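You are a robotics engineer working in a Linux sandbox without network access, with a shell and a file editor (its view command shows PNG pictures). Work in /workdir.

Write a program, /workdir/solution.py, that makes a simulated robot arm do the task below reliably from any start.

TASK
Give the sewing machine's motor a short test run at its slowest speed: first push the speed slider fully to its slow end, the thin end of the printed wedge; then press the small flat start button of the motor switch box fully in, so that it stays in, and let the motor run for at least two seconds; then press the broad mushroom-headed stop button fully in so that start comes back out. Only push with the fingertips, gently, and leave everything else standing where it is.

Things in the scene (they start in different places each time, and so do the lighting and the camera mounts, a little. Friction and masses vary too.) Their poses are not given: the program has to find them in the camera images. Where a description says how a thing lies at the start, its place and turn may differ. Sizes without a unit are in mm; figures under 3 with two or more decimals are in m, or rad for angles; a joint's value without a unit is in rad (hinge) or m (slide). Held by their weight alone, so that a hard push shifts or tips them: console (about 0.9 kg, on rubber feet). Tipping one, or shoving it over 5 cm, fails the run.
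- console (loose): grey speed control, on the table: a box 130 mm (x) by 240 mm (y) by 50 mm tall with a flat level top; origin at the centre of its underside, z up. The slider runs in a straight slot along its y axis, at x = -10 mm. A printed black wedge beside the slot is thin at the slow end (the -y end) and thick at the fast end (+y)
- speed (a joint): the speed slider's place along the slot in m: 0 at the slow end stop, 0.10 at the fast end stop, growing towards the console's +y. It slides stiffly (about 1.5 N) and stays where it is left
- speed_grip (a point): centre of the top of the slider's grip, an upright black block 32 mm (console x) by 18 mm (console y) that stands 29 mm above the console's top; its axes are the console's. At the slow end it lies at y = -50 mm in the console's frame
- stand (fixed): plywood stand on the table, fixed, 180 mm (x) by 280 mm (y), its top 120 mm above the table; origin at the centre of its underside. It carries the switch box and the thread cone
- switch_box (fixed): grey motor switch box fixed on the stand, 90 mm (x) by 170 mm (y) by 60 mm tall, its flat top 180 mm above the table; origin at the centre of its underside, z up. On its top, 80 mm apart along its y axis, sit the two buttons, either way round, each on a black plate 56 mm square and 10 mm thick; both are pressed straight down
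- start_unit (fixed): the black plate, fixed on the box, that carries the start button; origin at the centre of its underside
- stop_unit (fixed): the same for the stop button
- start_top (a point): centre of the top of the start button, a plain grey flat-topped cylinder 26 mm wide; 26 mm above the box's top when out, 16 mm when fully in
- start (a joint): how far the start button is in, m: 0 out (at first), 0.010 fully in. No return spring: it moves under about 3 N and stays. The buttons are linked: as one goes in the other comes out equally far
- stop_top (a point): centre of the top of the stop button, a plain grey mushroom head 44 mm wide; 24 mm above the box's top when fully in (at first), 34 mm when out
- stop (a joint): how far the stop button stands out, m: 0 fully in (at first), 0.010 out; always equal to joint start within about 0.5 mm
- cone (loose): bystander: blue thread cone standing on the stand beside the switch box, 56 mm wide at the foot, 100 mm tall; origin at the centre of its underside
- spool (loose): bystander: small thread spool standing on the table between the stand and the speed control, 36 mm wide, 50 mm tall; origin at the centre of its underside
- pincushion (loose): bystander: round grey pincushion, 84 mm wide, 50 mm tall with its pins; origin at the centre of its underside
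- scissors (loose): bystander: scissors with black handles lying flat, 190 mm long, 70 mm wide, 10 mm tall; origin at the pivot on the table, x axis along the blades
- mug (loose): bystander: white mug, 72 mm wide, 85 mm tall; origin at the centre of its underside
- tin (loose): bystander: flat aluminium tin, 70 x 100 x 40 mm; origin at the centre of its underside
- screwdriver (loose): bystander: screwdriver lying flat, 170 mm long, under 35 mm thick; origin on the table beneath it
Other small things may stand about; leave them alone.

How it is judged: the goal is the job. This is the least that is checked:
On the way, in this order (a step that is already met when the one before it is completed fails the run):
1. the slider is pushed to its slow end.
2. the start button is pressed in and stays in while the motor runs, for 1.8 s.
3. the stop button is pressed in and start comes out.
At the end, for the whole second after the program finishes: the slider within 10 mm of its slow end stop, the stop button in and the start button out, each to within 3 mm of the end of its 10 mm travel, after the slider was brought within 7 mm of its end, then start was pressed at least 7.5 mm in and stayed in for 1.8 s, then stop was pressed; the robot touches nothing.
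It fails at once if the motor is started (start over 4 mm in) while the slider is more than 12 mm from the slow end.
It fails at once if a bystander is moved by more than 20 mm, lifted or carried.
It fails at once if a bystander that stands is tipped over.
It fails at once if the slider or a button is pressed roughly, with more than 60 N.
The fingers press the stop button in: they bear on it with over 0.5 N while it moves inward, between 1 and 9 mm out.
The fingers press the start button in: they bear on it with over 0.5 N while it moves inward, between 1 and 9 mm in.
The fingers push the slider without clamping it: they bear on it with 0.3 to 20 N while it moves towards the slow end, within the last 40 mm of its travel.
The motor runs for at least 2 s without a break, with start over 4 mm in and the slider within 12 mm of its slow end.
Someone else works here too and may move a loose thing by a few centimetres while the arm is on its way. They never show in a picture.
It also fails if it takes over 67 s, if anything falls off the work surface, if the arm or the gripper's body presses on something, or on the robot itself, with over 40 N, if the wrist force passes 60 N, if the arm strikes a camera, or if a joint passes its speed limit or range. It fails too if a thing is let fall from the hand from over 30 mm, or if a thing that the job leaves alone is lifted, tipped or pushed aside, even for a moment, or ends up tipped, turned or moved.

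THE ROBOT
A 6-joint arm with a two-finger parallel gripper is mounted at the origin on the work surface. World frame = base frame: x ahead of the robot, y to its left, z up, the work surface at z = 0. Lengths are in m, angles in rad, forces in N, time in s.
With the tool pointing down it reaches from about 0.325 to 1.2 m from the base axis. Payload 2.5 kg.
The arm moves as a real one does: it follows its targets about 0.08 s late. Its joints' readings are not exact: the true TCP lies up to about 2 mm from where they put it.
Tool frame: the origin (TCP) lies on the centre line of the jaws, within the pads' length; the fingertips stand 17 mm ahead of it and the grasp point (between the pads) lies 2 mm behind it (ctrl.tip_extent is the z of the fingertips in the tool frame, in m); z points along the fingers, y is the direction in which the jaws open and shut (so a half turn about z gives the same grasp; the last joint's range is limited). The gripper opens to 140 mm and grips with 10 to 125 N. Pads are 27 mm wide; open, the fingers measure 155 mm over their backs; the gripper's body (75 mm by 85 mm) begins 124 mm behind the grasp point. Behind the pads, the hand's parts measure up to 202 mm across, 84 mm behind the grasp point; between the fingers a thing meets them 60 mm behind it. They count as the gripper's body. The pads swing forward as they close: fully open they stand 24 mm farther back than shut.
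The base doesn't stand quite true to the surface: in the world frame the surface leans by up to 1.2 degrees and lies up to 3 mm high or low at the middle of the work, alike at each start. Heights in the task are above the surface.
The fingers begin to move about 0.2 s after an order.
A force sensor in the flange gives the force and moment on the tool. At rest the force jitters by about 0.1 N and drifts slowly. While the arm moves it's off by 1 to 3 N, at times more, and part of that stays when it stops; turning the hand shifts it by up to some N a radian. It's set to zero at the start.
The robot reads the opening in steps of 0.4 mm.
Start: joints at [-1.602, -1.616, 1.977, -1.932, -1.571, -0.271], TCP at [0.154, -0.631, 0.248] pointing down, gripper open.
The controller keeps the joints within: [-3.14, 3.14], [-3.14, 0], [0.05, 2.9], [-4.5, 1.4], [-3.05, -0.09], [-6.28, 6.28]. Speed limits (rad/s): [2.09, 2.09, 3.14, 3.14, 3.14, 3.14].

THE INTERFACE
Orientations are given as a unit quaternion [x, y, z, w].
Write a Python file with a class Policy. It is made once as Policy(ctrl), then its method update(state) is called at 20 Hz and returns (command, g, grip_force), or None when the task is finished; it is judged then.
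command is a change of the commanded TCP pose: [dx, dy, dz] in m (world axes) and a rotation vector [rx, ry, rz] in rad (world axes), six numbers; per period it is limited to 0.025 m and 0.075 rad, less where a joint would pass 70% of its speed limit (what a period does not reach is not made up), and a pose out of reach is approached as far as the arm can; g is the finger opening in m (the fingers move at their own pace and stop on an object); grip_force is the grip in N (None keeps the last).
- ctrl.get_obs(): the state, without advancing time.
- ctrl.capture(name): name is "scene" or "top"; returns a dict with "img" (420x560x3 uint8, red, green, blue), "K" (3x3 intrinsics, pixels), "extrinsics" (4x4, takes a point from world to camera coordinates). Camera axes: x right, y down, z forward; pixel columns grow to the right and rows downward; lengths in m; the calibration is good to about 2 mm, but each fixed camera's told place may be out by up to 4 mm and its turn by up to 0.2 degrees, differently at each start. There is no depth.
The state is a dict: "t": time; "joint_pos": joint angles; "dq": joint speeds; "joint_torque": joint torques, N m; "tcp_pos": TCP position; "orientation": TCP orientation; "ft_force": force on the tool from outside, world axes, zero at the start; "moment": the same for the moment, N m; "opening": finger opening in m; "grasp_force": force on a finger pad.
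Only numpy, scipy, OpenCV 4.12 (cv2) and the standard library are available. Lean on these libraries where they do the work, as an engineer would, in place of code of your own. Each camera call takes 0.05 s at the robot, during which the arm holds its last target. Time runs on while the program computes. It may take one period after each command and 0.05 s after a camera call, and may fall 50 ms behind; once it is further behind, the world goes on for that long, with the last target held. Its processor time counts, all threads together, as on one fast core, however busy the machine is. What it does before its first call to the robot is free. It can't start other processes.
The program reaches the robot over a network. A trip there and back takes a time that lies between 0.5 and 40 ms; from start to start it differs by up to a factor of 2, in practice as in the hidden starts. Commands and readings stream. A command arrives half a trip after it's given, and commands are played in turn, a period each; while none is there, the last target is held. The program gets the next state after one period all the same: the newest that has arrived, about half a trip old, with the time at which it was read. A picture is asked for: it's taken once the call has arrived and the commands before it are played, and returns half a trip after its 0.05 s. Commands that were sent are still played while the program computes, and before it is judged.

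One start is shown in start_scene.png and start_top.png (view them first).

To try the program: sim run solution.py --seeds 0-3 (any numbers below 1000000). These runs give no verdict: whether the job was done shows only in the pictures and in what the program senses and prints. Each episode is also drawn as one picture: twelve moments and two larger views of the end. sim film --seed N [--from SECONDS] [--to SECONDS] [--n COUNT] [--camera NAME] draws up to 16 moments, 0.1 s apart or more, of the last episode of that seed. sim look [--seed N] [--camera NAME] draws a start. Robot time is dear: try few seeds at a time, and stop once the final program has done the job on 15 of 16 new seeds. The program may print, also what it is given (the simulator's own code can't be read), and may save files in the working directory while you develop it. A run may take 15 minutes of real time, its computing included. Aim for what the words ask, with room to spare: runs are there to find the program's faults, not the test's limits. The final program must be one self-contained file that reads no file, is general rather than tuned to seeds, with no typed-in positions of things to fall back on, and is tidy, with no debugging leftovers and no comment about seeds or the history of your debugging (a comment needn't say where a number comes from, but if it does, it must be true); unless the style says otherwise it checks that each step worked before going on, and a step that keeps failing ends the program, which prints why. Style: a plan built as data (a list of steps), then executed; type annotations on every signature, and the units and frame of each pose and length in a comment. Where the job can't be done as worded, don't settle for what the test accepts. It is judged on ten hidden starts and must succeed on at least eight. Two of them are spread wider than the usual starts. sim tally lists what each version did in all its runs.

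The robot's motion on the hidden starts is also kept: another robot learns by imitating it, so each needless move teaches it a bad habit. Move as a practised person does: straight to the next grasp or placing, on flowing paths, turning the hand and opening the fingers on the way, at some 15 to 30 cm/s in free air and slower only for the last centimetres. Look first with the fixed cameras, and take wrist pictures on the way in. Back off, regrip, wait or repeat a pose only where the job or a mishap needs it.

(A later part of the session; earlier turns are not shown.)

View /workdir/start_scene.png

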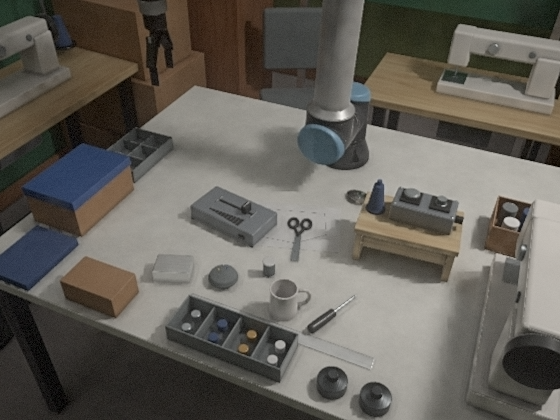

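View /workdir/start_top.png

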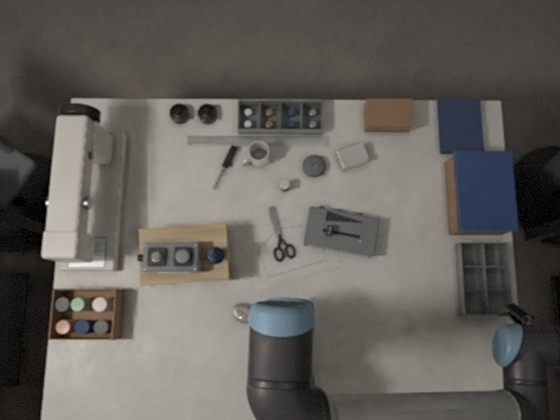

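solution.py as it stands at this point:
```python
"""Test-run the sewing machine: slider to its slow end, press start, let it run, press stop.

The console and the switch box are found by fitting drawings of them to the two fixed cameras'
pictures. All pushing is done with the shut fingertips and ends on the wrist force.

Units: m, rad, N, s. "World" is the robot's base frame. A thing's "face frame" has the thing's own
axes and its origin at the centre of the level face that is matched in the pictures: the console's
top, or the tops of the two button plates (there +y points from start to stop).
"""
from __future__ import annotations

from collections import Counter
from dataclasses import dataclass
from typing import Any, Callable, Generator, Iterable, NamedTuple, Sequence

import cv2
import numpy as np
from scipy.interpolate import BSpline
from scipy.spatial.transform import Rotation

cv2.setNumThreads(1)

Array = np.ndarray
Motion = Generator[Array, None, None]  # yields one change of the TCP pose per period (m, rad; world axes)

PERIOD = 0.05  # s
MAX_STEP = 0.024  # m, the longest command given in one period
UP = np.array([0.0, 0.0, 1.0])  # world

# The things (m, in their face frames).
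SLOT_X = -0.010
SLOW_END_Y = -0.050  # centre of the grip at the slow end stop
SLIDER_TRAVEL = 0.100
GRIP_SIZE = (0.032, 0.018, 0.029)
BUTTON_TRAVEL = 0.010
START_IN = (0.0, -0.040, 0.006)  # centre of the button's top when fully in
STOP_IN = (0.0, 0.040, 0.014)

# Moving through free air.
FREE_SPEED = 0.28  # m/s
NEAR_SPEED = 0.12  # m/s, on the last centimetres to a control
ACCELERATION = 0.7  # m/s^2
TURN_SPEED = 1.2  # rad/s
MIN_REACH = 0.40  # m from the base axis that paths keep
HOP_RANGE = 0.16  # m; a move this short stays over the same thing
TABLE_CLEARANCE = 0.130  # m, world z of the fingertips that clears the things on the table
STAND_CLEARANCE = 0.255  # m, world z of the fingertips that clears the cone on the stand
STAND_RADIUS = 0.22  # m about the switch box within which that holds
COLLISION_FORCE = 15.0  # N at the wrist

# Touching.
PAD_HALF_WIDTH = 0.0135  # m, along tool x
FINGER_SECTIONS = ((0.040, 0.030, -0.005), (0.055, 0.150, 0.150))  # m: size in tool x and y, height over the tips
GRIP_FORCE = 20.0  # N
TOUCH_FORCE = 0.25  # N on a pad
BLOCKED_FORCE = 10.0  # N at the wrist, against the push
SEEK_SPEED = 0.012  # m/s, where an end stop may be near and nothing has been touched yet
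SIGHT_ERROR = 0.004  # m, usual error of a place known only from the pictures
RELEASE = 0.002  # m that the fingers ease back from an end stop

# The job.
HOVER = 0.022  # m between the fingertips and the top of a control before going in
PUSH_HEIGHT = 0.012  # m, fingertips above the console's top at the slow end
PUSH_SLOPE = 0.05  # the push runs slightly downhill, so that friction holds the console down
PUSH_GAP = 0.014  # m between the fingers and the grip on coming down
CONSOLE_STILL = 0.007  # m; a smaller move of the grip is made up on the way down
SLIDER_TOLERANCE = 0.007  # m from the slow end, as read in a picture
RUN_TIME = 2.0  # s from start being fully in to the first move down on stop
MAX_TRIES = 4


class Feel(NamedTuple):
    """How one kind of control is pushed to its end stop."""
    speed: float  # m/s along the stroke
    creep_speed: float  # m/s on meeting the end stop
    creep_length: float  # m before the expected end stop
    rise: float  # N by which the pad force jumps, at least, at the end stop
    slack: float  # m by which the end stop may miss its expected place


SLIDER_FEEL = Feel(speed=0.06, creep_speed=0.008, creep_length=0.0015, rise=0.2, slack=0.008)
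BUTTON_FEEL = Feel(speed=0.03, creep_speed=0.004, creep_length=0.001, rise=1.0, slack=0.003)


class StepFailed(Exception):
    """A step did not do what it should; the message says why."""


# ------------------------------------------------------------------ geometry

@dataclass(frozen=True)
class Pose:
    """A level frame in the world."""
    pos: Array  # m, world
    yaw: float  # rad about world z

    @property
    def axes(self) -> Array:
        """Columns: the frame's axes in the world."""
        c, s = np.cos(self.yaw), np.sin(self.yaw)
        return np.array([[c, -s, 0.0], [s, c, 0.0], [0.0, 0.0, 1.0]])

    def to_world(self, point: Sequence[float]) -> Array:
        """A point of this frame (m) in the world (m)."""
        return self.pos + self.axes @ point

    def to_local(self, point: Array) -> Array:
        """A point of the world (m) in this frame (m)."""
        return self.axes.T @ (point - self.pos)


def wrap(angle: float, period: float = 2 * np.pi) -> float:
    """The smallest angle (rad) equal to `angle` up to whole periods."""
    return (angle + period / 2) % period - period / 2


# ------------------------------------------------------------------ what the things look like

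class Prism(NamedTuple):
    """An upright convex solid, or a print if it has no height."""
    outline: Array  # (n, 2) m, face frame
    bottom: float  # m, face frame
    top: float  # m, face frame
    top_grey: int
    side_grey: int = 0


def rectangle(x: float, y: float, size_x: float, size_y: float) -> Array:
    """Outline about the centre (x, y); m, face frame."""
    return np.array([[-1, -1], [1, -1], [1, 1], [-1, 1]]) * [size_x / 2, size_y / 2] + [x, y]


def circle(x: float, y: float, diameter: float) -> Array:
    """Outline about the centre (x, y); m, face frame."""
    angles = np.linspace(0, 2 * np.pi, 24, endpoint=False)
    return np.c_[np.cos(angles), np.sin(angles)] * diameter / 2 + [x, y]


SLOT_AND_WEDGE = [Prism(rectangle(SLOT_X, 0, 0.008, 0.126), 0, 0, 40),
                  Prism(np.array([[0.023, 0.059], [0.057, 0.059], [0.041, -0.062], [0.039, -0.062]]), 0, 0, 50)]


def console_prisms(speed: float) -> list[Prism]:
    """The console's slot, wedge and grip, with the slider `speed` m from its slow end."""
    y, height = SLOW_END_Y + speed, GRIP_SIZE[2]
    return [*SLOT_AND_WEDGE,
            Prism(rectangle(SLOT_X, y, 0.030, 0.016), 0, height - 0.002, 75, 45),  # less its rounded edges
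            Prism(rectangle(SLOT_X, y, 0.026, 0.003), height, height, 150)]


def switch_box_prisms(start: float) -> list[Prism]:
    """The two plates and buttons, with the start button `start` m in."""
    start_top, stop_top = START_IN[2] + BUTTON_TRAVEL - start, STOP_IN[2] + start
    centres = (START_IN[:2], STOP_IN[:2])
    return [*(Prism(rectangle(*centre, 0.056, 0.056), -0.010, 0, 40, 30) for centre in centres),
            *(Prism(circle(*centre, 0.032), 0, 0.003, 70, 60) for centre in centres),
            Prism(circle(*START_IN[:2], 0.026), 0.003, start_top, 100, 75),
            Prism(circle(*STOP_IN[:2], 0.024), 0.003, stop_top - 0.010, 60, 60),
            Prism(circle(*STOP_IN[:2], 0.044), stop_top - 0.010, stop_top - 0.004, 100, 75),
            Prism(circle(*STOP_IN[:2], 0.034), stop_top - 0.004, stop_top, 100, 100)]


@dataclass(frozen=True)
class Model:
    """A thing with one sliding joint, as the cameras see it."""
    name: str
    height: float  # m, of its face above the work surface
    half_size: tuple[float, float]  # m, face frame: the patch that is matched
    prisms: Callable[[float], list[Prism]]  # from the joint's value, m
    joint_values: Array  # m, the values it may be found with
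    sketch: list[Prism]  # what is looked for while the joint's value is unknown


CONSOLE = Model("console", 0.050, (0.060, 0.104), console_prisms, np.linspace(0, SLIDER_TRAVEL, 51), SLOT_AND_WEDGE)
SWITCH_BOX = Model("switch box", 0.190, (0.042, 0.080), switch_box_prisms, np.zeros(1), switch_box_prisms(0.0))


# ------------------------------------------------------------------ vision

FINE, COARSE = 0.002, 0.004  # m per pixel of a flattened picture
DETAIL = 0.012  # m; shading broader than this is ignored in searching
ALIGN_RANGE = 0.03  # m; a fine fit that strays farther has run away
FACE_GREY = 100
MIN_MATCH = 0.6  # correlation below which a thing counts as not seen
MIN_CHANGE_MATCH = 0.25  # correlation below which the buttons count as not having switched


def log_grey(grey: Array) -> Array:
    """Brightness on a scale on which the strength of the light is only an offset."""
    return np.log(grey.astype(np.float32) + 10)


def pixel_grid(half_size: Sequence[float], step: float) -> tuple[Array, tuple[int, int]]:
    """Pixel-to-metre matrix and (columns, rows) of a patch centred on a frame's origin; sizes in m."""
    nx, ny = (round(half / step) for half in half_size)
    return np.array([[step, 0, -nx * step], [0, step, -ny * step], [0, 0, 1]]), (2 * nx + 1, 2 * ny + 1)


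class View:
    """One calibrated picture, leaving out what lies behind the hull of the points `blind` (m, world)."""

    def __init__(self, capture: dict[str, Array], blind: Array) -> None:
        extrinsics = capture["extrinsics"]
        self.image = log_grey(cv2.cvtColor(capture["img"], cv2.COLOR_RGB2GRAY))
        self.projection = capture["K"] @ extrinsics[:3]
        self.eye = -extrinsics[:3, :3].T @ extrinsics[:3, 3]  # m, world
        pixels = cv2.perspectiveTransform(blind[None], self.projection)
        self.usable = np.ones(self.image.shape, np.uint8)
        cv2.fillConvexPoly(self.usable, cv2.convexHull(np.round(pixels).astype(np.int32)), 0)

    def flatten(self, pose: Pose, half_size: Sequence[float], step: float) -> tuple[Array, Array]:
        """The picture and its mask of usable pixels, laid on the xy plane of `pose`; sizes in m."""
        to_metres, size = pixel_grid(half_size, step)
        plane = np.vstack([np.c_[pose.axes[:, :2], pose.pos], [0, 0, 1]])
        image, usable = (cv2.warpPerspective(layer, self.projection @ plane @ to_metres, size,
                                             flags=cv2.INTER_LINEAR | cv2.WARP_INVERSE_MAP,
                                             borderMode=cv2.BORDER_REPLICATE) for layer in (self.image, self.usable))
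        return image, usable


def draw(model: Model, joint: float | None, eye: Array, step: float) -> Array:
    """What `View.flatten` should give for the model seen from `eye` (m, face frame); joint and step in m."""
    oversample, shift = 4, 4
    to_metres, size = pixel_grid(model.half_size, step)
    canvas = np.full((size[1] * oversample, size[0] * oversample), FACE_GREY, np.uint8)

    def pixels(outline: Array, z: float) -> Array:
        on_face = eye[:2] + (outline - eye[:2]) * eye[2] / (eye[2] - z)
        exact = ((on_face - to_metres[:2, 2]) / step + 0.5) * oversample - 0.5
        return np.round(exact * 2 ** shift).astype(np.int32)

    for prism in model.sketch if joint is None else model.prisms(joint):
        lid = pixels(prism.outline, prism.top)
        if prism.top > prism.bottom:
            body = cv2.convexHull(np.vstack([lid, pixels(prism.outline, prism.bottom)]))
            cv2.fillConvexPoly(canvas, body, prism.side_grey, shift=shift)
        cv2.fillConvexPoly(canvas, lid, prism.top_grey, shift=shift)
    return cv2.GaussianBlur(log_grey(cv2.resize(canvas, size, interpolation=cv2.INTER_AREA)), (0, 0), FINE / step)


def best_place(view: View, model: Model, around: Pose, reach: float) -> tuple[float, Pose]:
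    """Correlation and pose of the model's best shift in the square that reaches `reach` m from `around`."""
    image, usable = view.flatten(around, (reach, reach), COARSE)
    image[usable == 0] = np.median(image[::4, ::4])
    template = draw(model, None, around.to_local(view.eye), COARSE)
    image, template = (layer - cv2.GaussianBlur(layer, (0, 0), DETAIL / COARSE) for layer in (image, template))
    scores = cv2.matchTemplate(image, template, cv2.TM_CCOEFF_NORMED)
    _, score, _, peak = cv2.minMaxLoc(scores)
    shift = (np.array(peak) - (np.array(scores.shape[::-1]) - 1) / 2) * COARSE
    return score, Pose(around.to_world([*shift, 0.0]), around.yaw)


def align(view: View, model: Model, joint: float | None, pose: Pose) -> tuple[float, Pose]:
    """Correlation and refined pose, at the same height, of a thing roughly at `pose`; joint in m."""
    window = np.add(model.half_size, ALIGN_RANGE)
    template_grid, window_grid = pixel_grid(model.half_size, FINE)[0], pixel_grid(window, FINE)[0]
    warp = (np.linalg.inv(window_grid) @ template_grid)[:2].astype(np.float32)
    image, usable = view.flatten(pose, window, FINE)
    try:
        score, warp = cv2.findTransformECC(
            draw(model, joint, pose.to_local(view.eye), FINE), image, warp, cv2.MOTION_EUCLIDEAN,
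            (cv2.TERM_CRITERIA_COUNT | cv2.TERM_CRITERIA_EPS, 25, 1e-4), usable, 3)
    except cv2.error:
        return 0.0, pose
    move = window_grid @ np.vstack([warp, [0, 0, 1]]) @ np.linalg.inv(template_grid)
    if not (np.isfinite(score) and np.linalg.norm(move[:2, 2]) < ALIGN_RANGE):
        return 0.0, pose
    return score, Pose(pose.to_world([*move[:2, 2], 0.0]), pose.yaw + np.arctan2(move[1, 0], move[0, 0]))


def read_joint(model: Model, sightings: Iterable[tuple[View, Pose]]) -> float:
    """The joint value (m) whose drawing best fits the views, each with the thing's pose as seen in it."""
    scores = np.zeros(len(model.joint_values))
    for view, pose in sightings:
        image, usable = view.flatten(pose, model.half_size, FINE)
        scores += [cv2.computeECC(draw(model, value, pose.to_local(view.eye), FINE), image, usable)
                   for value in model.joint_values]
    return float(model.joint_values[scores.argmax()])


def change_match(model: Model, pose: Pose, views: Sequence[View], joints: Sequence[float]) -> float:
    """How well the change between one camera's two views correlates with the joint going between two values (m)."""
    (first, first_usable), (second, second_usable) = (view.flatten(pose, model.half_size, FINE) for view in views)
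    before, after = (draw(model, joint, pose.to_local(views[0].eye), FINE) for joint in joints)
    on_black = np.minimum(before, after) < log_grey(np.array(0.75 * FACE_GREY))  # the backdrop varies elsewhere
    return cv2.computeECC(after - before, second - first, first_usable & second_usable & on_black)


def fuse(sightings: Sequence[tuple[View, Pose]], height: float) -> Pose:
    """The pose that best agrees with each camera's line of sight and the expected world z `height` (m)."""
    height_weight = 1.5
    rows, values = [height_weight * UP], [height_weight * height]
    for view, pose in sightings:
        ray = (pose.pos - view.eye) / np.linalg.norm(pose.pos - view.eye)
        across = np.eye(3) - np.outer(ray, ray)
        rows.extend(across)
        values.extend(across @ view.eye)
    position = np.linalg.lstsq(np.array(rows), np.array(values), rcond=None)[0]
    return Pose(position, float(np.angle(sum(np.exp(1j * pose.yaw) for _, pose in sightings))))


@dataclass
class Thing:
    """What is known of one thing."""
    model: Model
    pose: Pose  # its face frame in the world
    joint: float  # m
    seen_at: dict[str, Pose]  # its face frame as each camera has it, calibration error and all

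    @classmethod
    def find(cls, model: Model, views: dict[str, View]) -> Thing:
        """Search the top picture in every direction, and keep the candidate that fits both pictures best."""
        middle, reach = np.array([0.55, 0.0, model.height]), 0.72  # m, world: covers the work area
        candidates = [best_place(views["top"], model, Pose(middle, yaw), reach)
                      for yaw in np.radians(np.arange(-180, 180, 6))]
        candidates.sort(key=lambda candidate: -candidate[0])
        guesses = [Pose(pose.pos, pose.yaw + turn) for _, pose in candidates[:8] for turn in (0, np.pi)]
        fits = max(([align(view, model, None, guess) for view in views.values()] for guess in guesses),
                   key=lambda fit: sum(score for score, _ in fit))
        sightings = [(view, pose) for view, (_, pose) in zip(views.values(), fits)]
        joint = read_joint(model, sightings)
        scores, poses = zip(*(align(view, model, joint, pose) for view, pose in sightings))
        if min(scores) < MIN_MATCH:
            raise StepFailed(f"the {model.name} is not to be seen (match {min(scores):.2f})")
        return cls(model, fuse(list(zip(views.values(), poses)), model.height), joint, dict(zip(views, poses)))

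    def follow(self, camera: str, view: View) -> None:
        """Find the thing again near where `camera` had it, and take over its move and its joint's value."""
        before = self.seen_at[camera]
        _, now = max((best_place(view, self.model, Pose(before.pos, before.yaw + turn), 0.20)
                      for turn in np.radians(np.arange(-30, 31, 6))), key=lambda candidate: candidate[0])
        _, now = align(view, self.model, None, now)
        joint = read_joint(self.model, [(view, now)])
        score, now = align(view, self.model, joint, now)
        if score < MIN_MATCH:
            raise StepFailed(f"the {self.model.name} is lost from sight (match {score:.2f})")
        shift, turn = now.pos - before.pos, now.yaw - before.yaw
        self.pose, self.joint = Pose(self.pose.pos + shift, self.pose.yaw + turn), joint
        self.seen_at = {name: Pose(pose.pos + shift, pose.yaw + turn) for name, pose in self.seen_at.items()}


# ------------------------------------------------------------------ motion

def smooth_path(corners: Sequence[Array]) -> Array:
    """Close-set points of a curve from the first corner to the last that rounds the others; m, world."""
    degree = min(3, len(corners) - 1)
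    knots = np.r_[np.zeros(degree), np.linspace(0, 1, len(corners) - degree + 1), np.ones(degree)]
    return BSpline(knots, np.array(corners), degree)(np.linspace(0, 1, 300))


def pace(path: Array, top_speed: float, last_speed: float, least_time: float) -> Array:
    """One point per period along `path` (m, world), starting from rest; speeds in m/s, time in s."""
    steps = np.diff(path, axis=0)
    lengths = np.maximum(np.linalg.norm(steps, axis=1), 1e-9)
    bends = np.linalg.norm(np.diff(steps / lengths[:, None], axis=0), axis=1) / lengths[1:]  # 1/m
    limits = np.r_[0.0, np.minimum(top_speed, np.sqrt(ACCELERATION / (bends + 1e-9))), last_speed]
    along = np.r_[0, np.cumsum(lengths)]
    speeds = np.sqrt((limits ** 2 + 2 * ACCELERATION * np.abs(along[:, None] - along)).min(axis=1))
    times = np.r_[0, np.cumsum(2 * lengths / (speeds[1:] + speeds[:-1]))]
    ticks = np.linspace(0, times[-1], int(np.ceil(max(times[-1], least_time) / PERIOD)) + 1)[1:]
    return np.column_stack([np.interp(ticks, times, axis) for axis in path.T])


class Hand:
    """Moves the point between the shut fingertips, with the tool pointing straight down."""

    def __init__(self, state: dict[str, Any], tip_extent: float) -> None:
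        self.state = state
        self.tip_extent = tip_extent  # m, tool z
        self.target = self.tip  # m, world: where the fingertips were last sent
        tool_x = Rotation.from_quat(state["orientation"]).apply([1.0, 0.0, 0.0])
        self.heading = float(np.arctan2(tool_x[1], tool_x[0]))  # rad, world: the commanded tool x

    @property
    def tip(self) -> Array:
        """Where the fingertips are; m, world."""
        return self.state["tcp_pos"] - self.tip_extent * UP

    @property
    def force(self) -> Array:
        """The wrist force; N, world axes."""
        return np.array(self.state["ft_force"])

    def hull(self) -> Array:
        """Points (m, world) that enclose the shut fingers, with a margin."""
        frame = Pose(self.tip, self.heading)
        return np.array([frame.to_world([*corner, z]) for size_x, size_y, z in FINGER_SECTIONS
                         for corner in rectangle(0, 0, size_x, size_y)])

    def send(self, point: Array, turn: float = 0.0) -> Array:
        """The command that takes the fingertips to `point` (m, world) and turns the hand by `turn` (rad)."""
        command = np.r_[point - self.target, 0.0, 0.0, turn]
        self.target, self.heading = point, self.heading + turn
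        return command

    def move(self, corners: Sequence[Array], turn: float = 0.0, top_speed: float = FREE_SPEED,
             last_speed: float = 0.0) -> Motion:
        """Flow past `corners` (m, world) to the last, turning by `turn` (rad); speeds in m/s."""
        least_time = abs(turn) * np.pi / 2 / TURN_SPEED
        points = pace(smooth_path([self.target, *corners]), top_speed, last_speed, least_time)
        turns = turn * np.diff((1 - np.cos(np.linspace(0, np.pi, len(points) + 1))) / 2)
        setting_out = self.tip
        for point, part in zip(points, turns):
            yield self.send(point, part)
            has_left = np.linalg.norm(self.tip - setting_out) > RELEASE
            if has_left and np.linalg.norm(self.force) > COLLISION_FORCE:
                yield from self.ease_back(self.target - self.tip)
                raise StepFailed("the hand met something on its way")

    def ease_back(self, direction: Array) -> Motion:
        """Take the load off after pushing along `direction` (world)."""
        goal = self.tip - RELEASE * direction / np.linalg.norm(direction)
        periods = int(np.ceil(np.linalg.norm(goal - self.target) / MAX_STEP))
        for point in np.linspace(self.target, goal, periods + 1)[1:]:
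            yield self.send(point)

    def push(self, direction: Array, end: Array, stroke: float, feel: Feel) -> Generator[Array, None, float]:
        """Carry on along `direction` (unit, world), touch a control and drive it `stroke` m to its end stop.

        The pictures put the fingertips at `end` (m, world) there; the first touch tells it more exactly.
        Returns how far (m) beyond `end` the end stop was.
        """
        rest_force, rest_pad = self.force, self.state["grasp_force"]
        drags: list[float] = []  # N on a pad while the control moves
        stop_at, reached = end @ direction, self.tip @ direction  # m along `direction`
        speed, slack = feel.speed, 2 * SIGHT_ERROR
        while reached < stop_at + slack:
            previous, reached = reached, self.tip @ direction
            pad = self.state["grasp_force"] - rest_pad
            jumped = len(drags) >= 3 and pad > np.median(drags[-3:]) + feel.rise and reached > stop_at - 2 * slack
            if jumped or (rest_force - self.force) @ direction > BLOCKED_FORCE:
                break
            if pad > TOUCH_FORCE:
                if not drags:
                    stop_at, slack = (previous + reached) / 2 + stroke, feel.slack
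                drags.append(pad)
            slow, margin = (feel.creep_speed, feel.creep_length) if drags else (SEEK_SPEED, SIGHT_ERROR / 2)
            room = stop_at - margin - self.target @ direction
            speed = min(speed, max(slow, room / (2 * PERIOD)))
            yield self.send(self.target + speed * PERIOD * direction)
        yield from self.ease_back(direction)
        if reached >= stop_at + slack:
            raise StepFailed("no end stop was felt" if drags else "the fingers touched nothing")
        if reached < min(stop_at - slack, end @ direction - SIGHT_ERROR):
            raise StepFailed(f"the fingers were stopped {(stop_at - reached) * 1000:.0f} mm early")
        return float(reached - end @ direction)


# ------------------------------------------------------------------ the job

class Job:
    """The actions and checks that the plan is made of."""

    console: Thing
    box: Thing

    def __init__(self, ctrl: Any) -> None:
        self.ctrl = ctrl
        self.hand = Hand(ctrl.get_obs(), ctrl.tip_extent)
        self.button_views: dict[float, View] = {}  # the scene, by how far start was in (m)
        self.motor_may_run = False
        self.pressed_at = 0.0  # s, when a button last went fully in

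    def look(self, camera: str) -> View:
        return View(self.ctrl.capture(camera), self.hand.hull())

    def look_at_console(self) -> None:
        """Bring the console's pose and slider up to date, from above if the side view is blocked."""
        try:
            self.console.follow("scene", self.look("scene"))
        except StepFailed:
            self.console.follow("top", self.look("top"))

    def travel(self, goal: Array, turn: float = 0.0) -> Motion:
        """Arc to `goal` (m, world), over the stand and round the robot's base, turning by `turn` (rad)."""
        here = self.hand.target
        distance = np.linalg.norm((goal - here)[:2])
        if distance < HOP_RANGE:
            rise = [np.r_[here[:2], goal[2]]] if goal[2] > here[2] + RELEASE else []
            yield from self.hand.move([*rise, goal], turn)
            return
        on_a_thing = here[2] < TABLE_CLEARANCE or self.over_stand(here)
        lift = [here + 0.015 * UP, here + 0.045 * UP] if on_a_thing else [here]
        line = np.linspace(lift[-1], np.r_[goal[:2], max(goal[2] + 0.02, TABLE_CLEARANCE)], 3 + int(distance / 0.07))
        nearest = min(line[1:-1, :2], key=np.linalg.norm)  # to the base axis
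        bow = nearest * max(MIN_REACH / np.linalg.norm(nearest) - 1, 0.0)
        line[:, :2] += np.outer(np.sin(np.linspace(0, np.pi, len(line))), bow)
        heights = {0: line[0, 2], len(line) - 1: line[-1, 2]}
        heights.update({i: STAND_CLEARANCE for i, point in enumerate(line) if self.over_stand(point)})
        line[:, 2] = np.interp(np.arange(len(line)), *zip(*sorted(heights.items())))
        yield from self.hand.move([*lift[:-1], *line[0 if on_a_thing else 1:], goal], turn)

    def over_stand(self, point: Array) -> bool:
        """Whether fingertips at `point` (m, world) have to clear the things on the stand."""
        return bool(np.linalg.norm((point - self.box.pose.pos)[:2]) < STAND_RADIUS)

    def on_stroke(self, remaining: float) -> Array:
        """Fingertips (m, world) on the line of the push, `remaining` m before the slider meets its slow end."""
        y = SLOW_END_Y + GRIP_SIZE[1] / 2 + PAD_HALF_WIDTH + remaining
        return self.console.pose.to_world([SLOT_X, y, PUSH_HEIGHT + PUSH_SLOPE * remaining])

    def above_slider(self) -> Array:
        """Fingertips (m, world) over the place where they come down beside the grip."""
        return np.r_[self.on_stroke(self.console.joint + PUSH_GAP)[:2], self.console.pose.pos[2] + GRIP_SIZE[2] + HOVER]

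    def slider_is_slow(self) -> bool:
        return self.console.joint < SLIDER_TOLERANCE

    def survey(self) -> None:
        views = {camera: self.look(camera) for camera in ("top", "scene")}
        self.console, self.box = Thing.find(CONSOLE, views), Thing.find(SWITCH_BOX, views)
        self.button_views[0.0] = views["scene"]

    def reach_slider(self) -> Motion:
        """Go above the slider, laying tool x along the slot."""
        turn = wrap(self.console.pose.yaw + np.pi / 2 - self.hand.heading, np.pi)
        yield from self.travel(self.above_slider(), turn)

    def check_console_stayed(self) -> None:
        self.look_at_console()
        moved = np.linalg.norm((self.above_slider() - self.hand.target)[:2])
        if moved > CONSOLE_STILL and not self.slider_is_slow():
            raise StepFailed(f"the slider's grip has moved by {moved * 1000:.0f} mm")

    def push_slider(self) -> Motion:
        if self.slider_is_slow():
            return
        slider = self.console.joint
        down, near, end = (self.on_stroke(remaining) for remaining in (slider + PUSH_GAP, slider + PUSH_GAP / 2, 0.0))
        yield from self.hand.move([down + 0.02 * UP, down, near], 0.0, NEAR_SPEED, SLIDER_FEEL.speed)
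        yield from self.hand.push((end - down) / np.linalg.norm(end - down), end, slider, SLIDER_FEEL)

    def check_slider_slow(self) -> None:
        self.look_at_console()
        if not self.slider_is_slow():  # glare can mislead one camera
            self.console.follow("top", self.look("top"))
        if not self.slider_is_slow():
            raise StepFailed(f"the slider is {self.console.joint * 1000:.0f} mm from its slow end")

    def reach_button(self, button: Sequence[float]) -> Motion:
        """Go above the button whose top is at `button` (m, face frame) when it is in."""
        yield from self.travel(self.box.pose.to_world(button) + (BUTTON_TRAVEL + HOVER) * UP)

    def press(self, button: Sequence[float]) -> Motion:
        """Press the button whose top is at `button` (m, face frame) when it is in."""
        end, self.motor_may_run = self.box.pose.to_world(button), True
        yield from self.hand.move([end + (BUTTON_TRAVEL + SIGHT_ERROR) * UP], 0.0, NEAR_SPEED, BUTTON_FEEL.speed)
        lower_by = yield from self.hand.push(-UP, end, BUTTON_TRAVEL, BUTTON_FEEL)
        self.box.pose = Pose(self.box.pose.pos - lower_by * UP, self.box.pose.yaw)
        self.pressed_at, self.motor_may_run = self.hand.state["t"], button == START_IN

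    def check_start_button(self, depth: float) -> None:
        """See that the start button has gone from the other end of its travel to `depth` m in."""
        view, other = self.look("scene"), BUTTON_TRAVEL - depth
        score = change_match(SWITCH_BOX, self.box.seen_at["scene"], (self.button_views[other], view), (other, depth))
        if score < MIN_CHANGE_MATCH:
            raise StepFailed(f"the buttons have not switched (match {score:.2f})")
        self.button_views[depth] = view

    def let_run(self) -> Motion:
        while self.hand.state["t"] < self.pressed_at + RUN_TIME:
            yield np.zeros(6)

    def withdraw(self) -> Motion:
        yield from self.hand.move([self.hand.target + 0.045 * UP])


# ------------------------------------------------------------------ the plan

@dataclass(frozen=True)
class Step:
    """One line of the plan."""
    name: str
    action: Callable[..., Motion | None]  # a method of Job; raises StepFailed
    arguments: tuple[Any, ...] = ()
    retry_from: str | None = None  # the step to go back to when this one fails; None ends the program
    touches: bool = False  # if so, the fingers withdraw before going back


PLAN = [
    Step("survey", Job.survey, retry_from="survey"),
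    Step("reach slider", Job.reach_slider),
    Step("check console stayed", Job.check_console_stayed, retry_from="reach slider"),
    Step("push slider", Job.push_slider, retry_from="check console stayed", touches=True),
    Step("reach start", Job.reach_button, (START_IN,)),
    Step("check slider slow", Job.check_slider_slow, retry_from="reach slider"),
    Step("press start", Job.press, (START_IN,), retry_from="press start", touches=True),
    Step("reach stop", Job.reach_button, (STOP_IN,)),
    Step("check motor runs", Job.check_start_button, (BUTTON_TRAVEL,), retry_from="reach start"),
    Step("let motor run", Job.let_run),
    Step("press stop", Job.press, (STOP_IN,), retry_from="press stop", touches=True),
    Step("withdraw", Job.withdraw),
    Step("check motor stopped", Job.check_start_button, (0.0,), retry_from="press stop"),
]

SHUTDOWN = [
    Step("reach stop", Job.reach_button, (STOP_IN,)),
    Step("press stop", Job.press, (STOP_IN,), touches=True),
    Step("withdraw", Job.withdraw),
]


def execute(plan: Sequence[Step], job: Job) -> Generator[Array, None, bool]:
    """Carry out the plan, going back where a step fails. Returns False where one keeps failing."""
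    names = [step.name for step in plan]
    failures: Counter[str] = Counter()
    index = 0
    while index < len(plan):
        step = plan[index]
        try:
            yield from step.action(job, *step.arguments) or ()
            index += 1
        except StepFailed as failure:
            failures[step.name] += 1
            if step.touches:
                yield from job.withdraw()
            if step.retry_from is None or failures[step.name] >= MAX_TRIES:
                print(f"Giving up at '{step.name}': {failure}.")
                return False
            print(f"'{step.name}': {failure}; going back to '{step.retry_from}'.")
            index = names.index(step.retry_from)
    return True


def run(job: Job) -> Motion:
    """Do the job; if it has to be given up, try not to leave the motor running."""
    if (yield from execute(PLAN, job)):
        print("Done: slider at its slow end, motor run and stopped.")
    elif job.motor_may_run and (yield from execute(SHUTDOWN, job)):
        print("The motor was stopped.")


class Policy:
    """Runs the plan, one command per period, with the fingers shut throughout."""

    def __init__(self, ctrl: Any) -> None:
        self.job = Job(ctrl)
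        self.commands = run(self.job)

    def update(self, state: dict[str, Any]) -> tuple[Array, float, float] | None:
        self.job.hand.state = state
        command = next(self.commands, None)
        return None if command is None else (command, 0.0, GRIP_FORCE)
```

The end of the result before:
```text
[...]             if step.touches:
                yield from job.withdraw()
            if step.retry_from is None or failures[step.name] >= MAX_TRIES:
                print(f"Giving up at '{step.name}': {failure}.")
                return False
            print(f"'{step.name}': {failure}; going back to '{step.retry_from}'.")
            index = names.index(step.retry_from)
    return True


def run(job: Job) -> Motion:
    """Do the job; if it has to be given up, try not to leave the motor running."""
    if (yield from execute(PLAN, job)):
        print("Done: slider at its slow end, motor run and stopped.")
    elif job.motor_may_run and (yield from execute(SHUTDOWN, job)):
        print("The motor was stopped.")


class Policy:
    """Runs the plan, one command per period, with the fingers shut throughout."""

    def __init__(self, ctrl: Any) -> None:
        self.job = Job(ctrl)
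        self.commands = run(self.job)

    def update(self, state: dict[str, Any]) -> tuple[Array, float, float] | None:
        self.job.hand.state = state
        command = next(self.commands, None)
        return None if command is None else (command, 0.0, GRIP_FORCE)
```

```bash
cd /workdir; python3 - <<'E'
s=open('solution.py').read()
def rep(a,b):
    global s
    assert s.count(a)==1,(s.count(a),a)
    s=s.replace(a,b)
rep("All pushing is done with the shut fingertips and ends on the wrist force.","All pushing is done with the shut fingertips: each stroke is measured from the first\ntouch and ends when the force on the pads jumps at the end stop.")
rep("STAND_RADIUS = 0.22","STAND_RADIUS = 0.24")
rep('''def wrap(angle: float, period: float = 2 * np.pi) -> float:
    """The smallest angle (rad) equal to `angle` up to whole periods."""
    return (angle + period / 2) % period - period / 2


''','')
rep("        turn = wrap(self.console.pose.yaw + np.pi / 2 - self.hand.heading, np.pi)\n","        turn = math.remainder(self.console.pose.yaw + np.pi / 2 - self.hand.heading, np.pi)  # rad, the least\n")
rep("from collections import Counter\n","import math\nfrom collections import Counter\n")
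rep('''seen from `eye` (m, face frame); joint and step in m."""''','''seen from `eye` (m, face frame).

    `step` is in m per pixel; `joint` is in m, or None for the model's sketch.
    """''')
rep("MAX_TRIES = 4\n","WITHDRAWAL = 0.045  # m that the fingers rise to be clear of a control\nMAX_TRIES = 4\n")
rep("[self.hand.target + 0.045 * UP]","[self.hand.target + WITHDRAWAL * UP]")
rep("[here + 0.015 * UP, here + 0.045 * UP]","[here + WITHDRAWAL / 3 * UP, here + WITHDRAWAL * UP]")
rep('''        heights = {0:''','''        heights = {0:''')
rep("line[-1, 2]}\n","line[-1, 2]}  # m, world z by corner\n")
rep('''    def push_slider(self) -> Motion:
''','''    def push_slider(self) -> Motion:
        """Come down on the fast side of the grip and push it to the slow end stop."""
''')
rep('''    def survey(self) -> None:
''','''    def survey(self) -> None:
        """Find the console and the switch box before the arm hides them."""
''')
rep('''    def check_console_stayed(self) -> None:
''','''    def check_console_stayed(self) -> None:
        """See that the fingers still hover beside the grip: someone may have moved the console."""
''')
rep('''    def check_slider_slow(self) -> None:
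''','''    def check_slider_slow(self) -> None:
        """See that the slider is at its slow end, as it must be before the motor starts."""
''')
open('solution.py','w').write(s)
E
awk 'length>120' solution.py; sed -n 305,355p solution.py; sim run solution.py --seeds 1000-1007
```

```text
    """What is known of one thing."""
    model: Model
    pose: Pose  # its face frame in the world
    joint: float  # m
    seen_at: dict[str, Pose]  # its face frame as each camera has it, calibration error and all

    @classmethod
    def find(cls, model: Model, views: dict[str, View]) -> Thing:
        """Search the top picture in every direction, and keep the candidate that fits both pictures best."""
        middle, reach = np.array([0.55, 0.0, model.height]), 0.72  # m, world: covers the work area
        candidates = [best_place(views["top"], model, Pose(middle, yaw), reach)
                      for yaw in np.radians(np.arange(-180, 180, 6))]
        candidates.sort(key=lambda candidate: -candidate[0])
        guesses = [Pose(pose.pos, pose.yaw + turn) for _, pose in candidates[:8] for turn in (0, np.pi)]
        fits = max(([align(view, model, None, guess) for view in views.values()] for guess in guesses),
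                   key=lambda fit: sum(score for score, _ in fit))
        sightings = [(view, pose) for view, (_, pose) in zip(views.values(), fits)]
        joint = read_joint(model, sightings)
        scores, poses = zip(*(align(view, model, joint, pose) for view, pose in sightings))
        if min(scores) < MIN_MATCH:
            raise StepFailed(f"the {model.name} is not to be seen (match {min(scores):.2f})")
        return cls(model, fuse(list(zip(views.values(), poses)), model.height), joint, dict(zip(views, poses)))

    def follow(self, camera: str, view: View) -> None:
        """Find the thing again near where `camera` had it, and take over its move and its joint's value."""
        before = self.seen_at[camera]
        _, now = max((best_place(view, self.model, Pose(before.pos, before.yaw + turn), 0.20)
                      for turn in np.radians(np.arange(-30, 31, 6))), key=lambda candidate: candidate[0])
        _, now = align(view, self.model, None, now)
        joint = read_joint(self.model, [(view, now)])
        score, now = align(view, self.model, joint, now)
        if score < MIN_MATCH:
            raise StepFailed(f"the {self.model.name} is lost from sight (match {score:.2f})")
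        shift, turn = now.pos - before.pos, now.yaw - before.yaw
        self.pose, self.joint = Pose(self.pose.pos + shift, self.pose.yaw + turn), joint
        self.seen_at = {name: Pose(pose.pos + shift, pose.yaw + turn) for name, pose in self.seen_at.items()}


# ------------------------------------------------------------------ motion

def smooth_path(corners: Sequence[Array]) -> Array:
    """Close-set points of a curve from the first corner to the last that rounds the others; m, world."""
    degree = min(3, len(corners) - 1)
    knots = np.r_[np.zeros(degree), np.linspace(0, 1, len(corners) - degree + 1), np.ones(degree)]
    return BSpline(knots, np.array(corners), degree)(np.linspace(0, 1, 300))


def pace(path: Array, top_speed: float, last_speed: float, least_time: float) -> Array:
    """One point per period along `path` (m, world), starting from rest; speeds in m/s, time in s."""
    steps = np.diff(path, axis=0)
    lengths = np.maximum(np.linalg.norm(steps, axis=1), 1e-9)
seed 1000: ran (17.67 s, 0.93 s of it while the program computed)
  peaks (forces smoothed over 0.04 s; joint_speed as a share of its limit): {'wrist_N': 9.8, 'joint_speed': 0.35}
  printed:
    Done: slider at its slow end, motor run and stopped.
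seed 1001: ran (15.65 s, 1.24 s of it while the program computed)
  peaks (forces smoothed over 0.04 s; joint_speed as a share of its limit): {'wrist_N': 11.03, 'joint_speed': 0.34}
  printed:
    Done: slider at its slow end, motor run and stopped.
seed 1002: ran (17.7 s, 0.99 s of it while the program computed)
  peaks (forces smoothed over 0.04 s; joint_speed as a share of its limit): {'wrist_N': 9.92, 'joint_speed': 0.35}
  printed:
    Done: slider at its slow end, motor run and stopped.
seed 1003: ran (16.54 s, 0.77 s of it while the program computed)
  peaks (forces smoothed over 0.04 s; joint_speed as a share of its limit): {'wrist_N': 10.1, 'joint_speed': 0.33}
  printed:
    Done: slider at its slow end, motor run and stopped.
seed 1004: ran (16.16 s, 0.85 s of it while the program computed)
  peaks (forces smoothed over 0.04 s; joint_speed as a share of its limit): {'wrist_N': 8.19, 'joint_speed': 0.27}
  printed:
    Done: slider at its slow end, motor run and stopped.
seed 1005: ran (15.55 s, 0.88 s of it while the program computed)
  peaks (forces smoothed over 0.04 s; joint_speed as a share of its limit): {'wrist_N': 10.11, 'joint_speed': 0.35}
  printed:
    Done: slider at its slow end, motor run and stopped.
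seed 1006: ran (17.02 s, 0.99 s of it while the program computed)
  peaks (forces smoothed over 0.04 s; joint_speed as a share of its limit): {'wrist_N': 7.16, 'joint_speed': 0.29}
  printed:
    Done: slider at its slow end, motor run and stopped.
seed 1007: ran (16.67 s, 0.88 s of it while the program computed)
  peaks (forces smoothed over 0.04 s; joint_speed as a share of its limit): {'wrist_N': 7.88, 'joint_speed': 0.35}
  printed:
    Done: slider at its slow end, motor run and stopped.
seed 1000 drawn, picture: /workdir/pics/film_117_1000.png
seed 1001 drawn, picture: /workdir/pics/film_117_1001.png
seed 1002 drawn, picture: /workdir/pics/film_117_1002.png
seed 1003 drawn, picture: /workdir/pics/film_117_1003.png
seed 1004 drawn, picture: /workdir/pics/film_117_1004.png
seed 1005 drawn, picture: /workdir/pics/film_117_1005.png
seed 1006 drawn, picture: /workdir/pics/film_117_1006.png
seed 1007 drawn, picture: /workdir/pics/film_117_1007.png
8 run
```

View /workdir/pics/film_117_1000.png

```bash
cd /workdir; sim run solution.py --seeds 1008-1015
```

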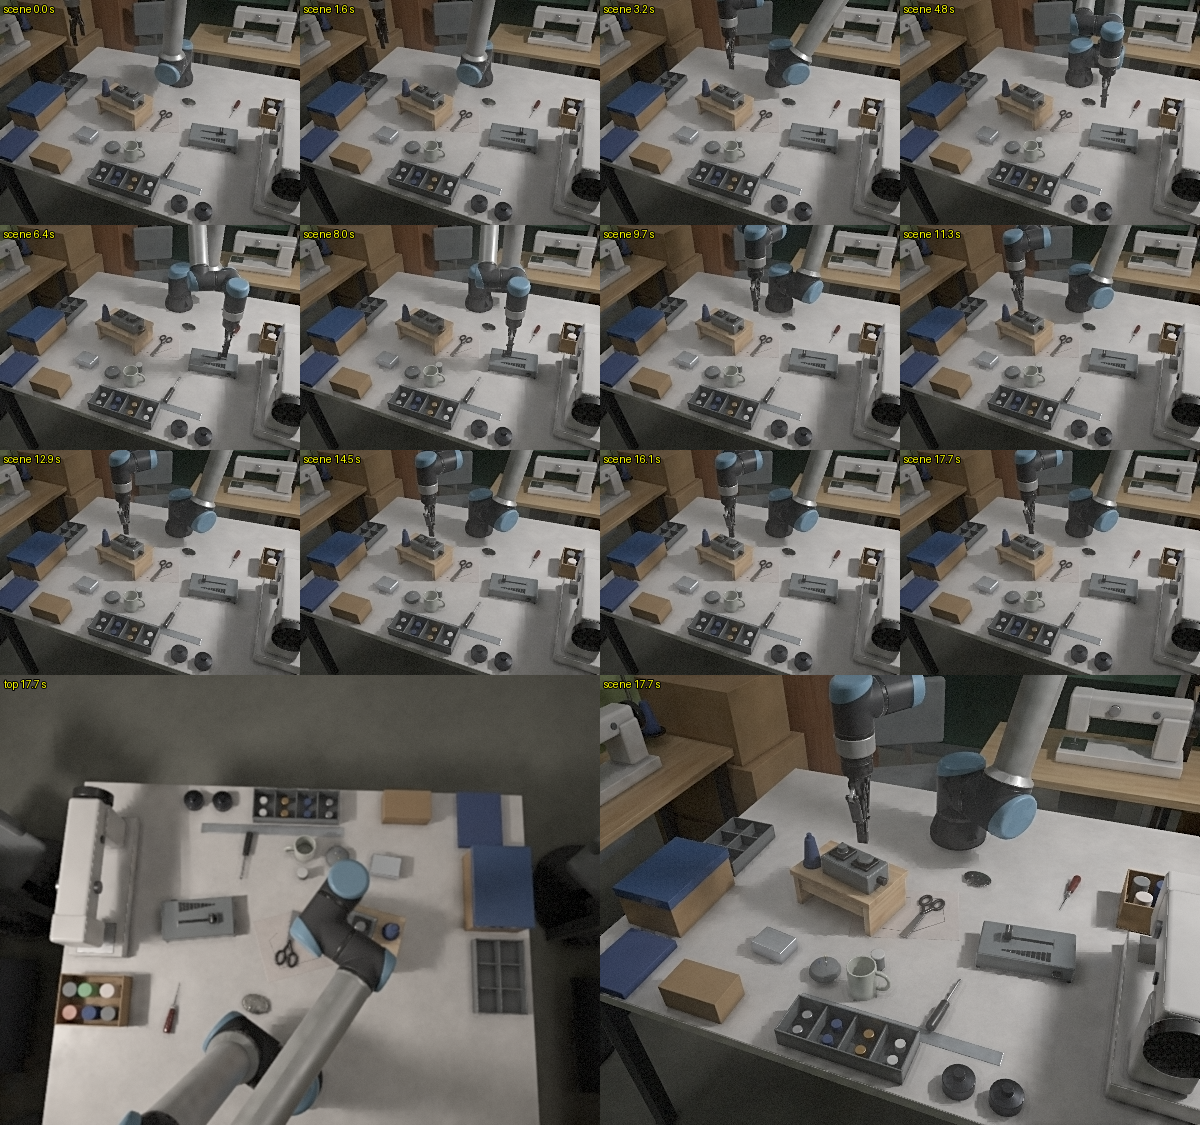

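```text
seed 1008: ran (17.62 s, 0.83 s of it while the program computed)
  peaks (forces smoothed over 0.04 s; joint_speed as a share of its limit): {'wrist_N': 8.56, 'joint_speed': 0.35}
  printed:
    Done: slider at its slow end, motor run and stopped.
seed 1009: ran (16.1 s, 0.89 s of it while the program computed)
  peaks (forces smoothed over 0.04 s; joint_speed as a share of its limit): {'wrist_N': 8.44, 'joint_speed': 0.27}
  printed:
    Done: slider at its slow end, motor run and stopped.
seed 1010: ran (17.77 s, 0.92 s of it while the program computed)
  peaks (forces smoothed over 0.04 s; joint_speed as a share of its limit): {'wrist_N': 8.58, 'joint_speed': 0.35}
  printed:
    Done: slider at its slow end, motor run and stopped.
seed 1011: ran (15.86 s, 0.82 s of it while the program computed)
  peaks (forces smoothed over 0.04 s; joint_speed as a share of its limit): {'wrist_N': 9.94, 'joint_speed': 0.34}
  printed:
    Done: slider at its slow end, motor run and stopped.
seed 1012: ran (16.43 s, 0.85 s of it while the program computed)
  peaks (forces smoothed over 0.04 s; joint_speed as a share of its limit): {'wrist_N': 11.17, 'joint_speed': 0.32}
  printed:
    Done: slider at its slow end, motor run and stopped.
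seed 1013: ran (16.39 s, 0.79 s of it while the program computed)
  peaks (forces smoothed over 0.04 s; joint_speed as a share of its limit): {'wrist_N': 9.83, 'joint_speed': 0.25}
  printed:
    Done: slider at its slow end, motor run and stopped.
seed 1014: ran (17.12 s, 0.87 s of it while the program computed)
  peaks (forces smoothed over 0.04 s; joint_speed as a share of its limit): {'wrist_N': 9.81, 'joint_speed': 0.33}
  printed:
    Done: slider at its slow end, motor run and stopped.
seed 1015: ran (17.19 s, 0.83 s of it while the program computed)
  peaks (forces smoothed over 0.04 s; joint_speed as a share of its limit): {'wrist_N': 11.38, 'joint_speed': 0.34}
  printed:
    Done: slider at its slow end, motor run and stopped.
seed 1008 drawn, picture: /workdir/pics/film_125_1008.png
seed 1009 drawn, picture: /workdir/pics/film_125_1009.png
seed 1010 drawn, picture: /workdir/pics/film_125_1010.png
seed 1011 drawn, picture: /workdir/pics/film_125_1011.png
seed 1012 drawn, picture: /workdir/pics/film_125_1012.png
seed 1013 drawn, picture: /workdir/pics/film_125_1013.png
seed 1014 drawn, picture: /workdir/pics/film_125_1014.png
seed 1015 drawn, picture: /workdir/pics/film_125_1015.png
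8 run
```

```bash
cd /workdir; python3 - <<'E'
import cv2,glob,numpy as np
fs=sorted(glob.glob('pics/film_*_10[01]?.png'),key=lambda f:f[-8:]); E=[];Dd=[]
for f in fs:
    im=cv2.imread(f); E.append(np.clip(im[790:1030,700:1140]*1.3,0,255).astype(np.uint8))
    a,b=im[0:225,0:300].astype(int),im[450:675,900:1200].astype(int); Dd.append(cv2.resize(np.clip(128+2*(b-a),0,255).astype(np.uint8)[50:200,20:280],None,fx=1.6,fy=1.6))
print(len(fs))
for n,X in(('z',E),('z2',Dd)): cv2.imwrite(f'pics/{n}.png',np.vstack([np.hstack(X[k:k+4]) for k in range(0,16,4)]))
E
sim tally solution.py | tail -8
```

View /workdir/pics/z.png

View /workdir/pics/z2.png

```text
16
version 3, dev/run.py: 2 runs, on seeds 0-1; peak wrist force 35 N, highest fall 0 mm, largest shift of a thing to be left alone 0 mm
version 4, dev/run.py: 4 runs, on seeds 1-4; peak wrist force 23 N, highest fall 0 mm, largest shift of a thing to be left alone 0 mm
version 5, dev/run.py: 6 runs, on seeds 2-3,5,7,9,12; peak wrist force 11 N, highest fall 0 mm, largest shift of a thing to be left alone 0 mm
version 6, dev/run.py: 8 runs, on seeds 100-107; peak wrist force 11 N, highest fall 0 mm, largest shift of a thing to be left alone 0 mm
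version 7, dev/grab.py: 60 runs, on seeds 200-259; peak wrist force 0 N, highest fall 0 mm, largest shift of a thing to be left alone 0 mm
version 8, dev/runa.py: 2 runs, on seeds 2,206; peak wrist force 10 N, highest fall 0 mm, largest shift of a thing to be left alone 0 mm
version 9, dev/runb.py: 1 runs, on seeds 253; peak wrist force 26 N, highest fall 0 mm, largest shift of a thing to be left alone 0 mm
version 10, solution.py as it stands: 16 runs, on seeds 1000-1015; peak wrist force 11 N, highest fall 0 mm, largest shift of a thing to be left alone 0 mm
```

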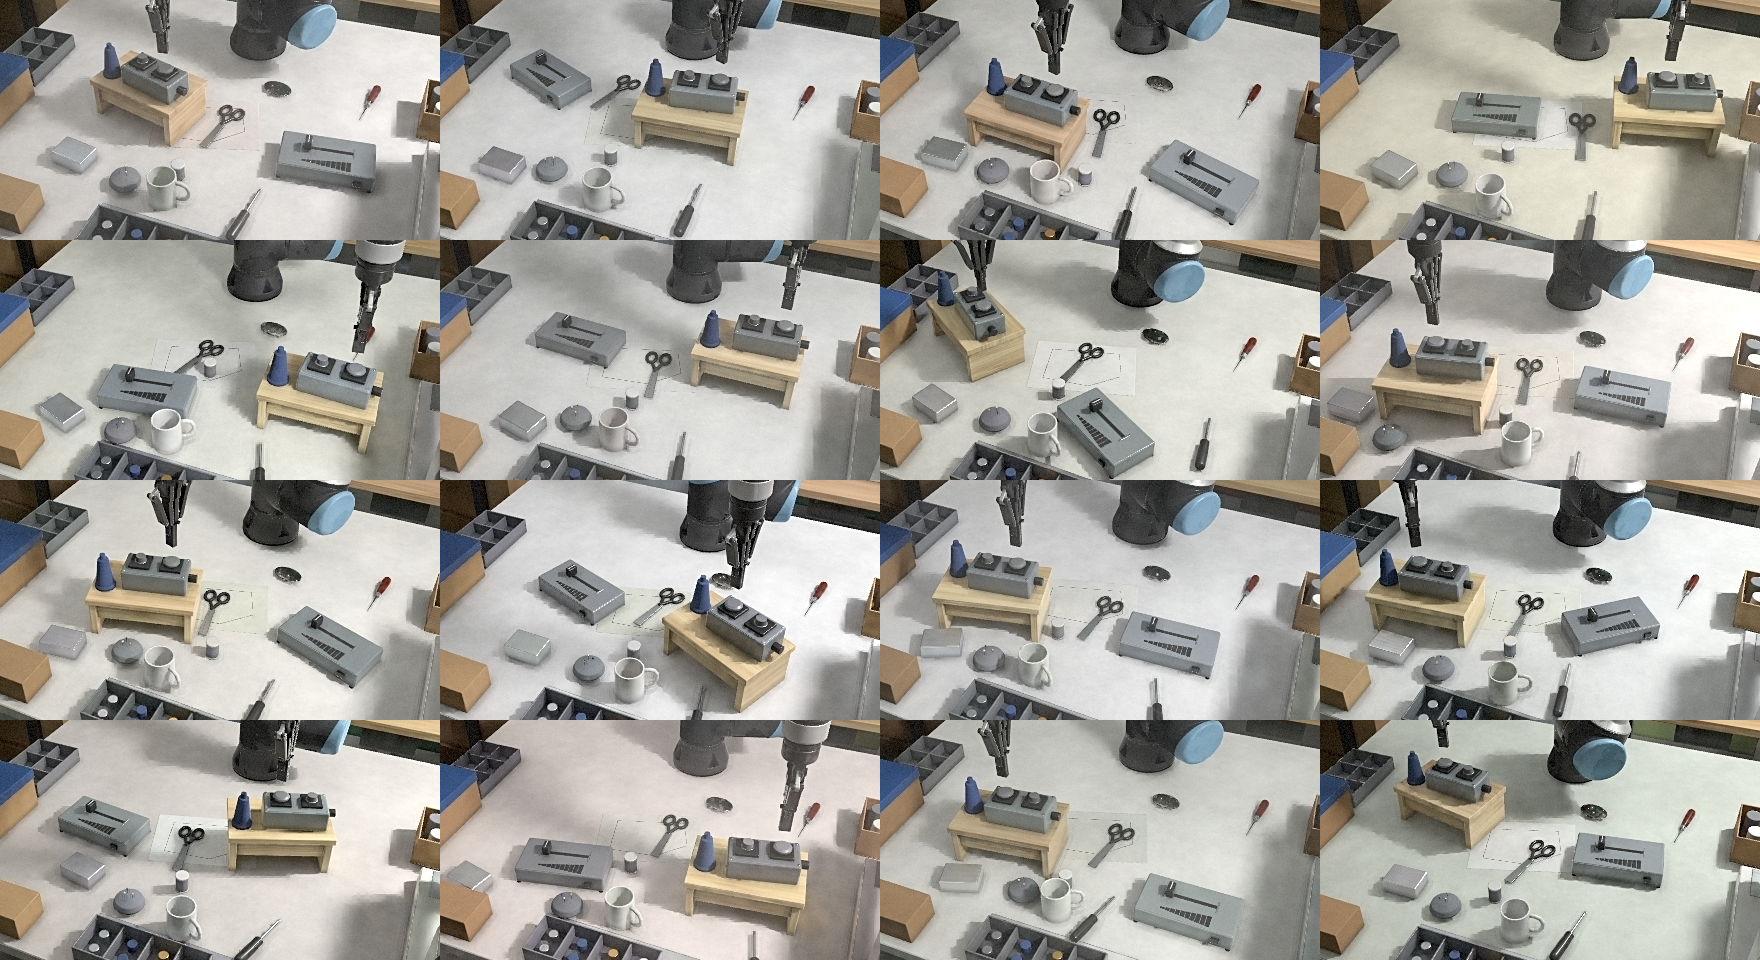

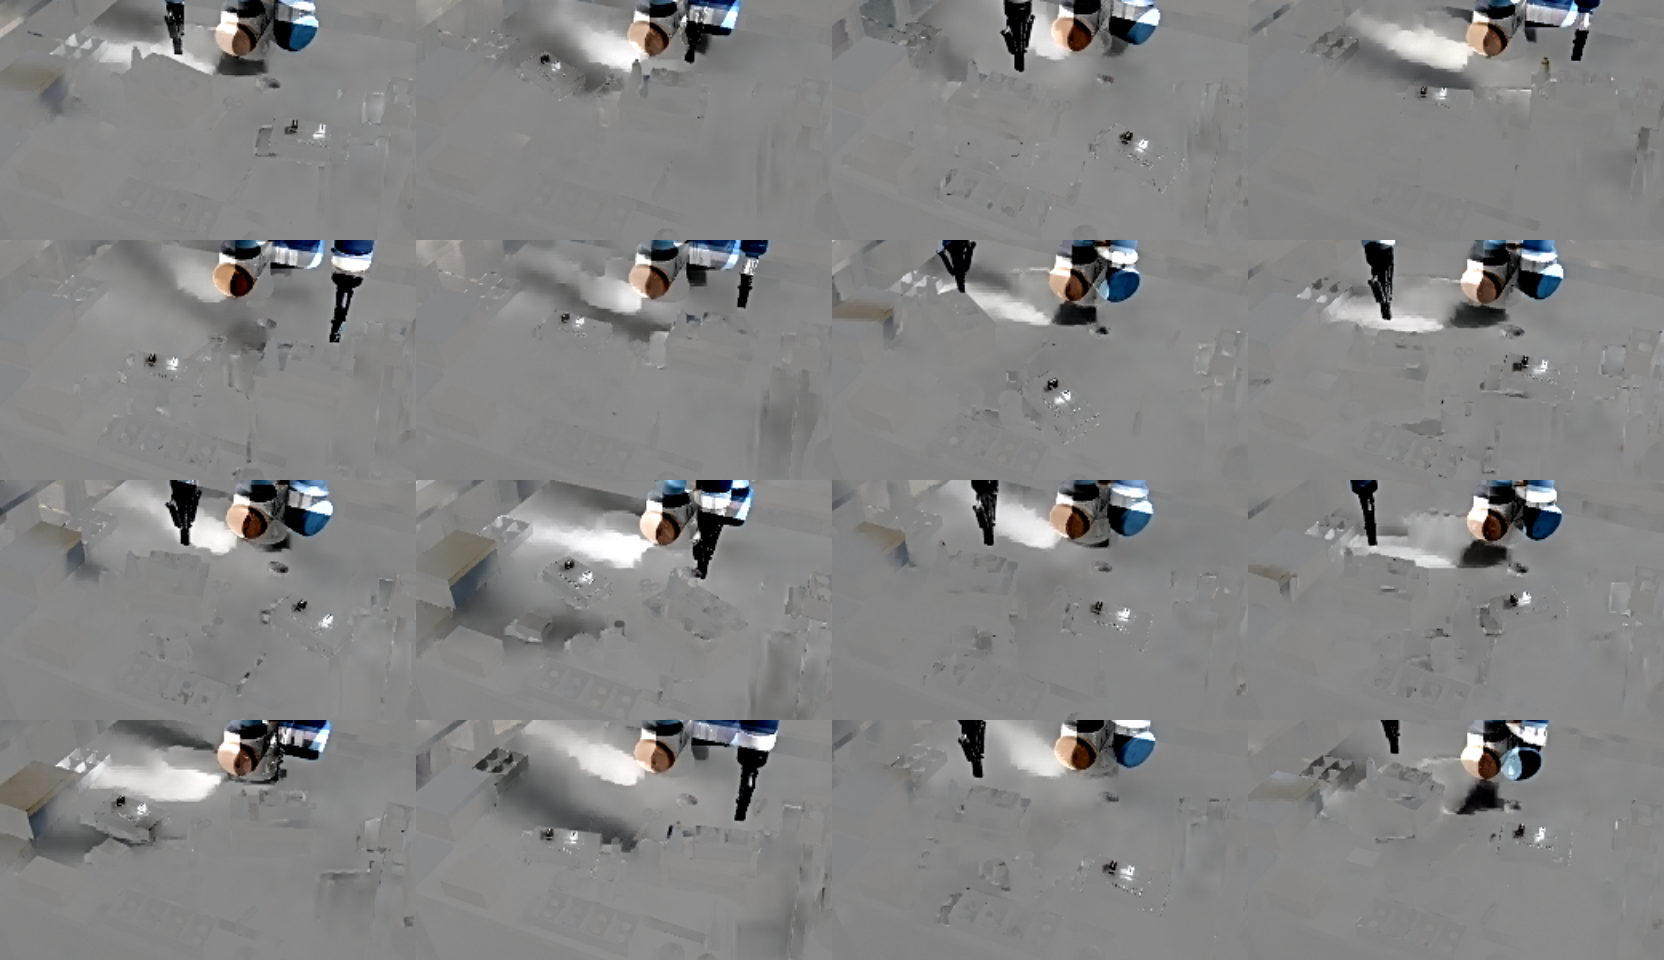

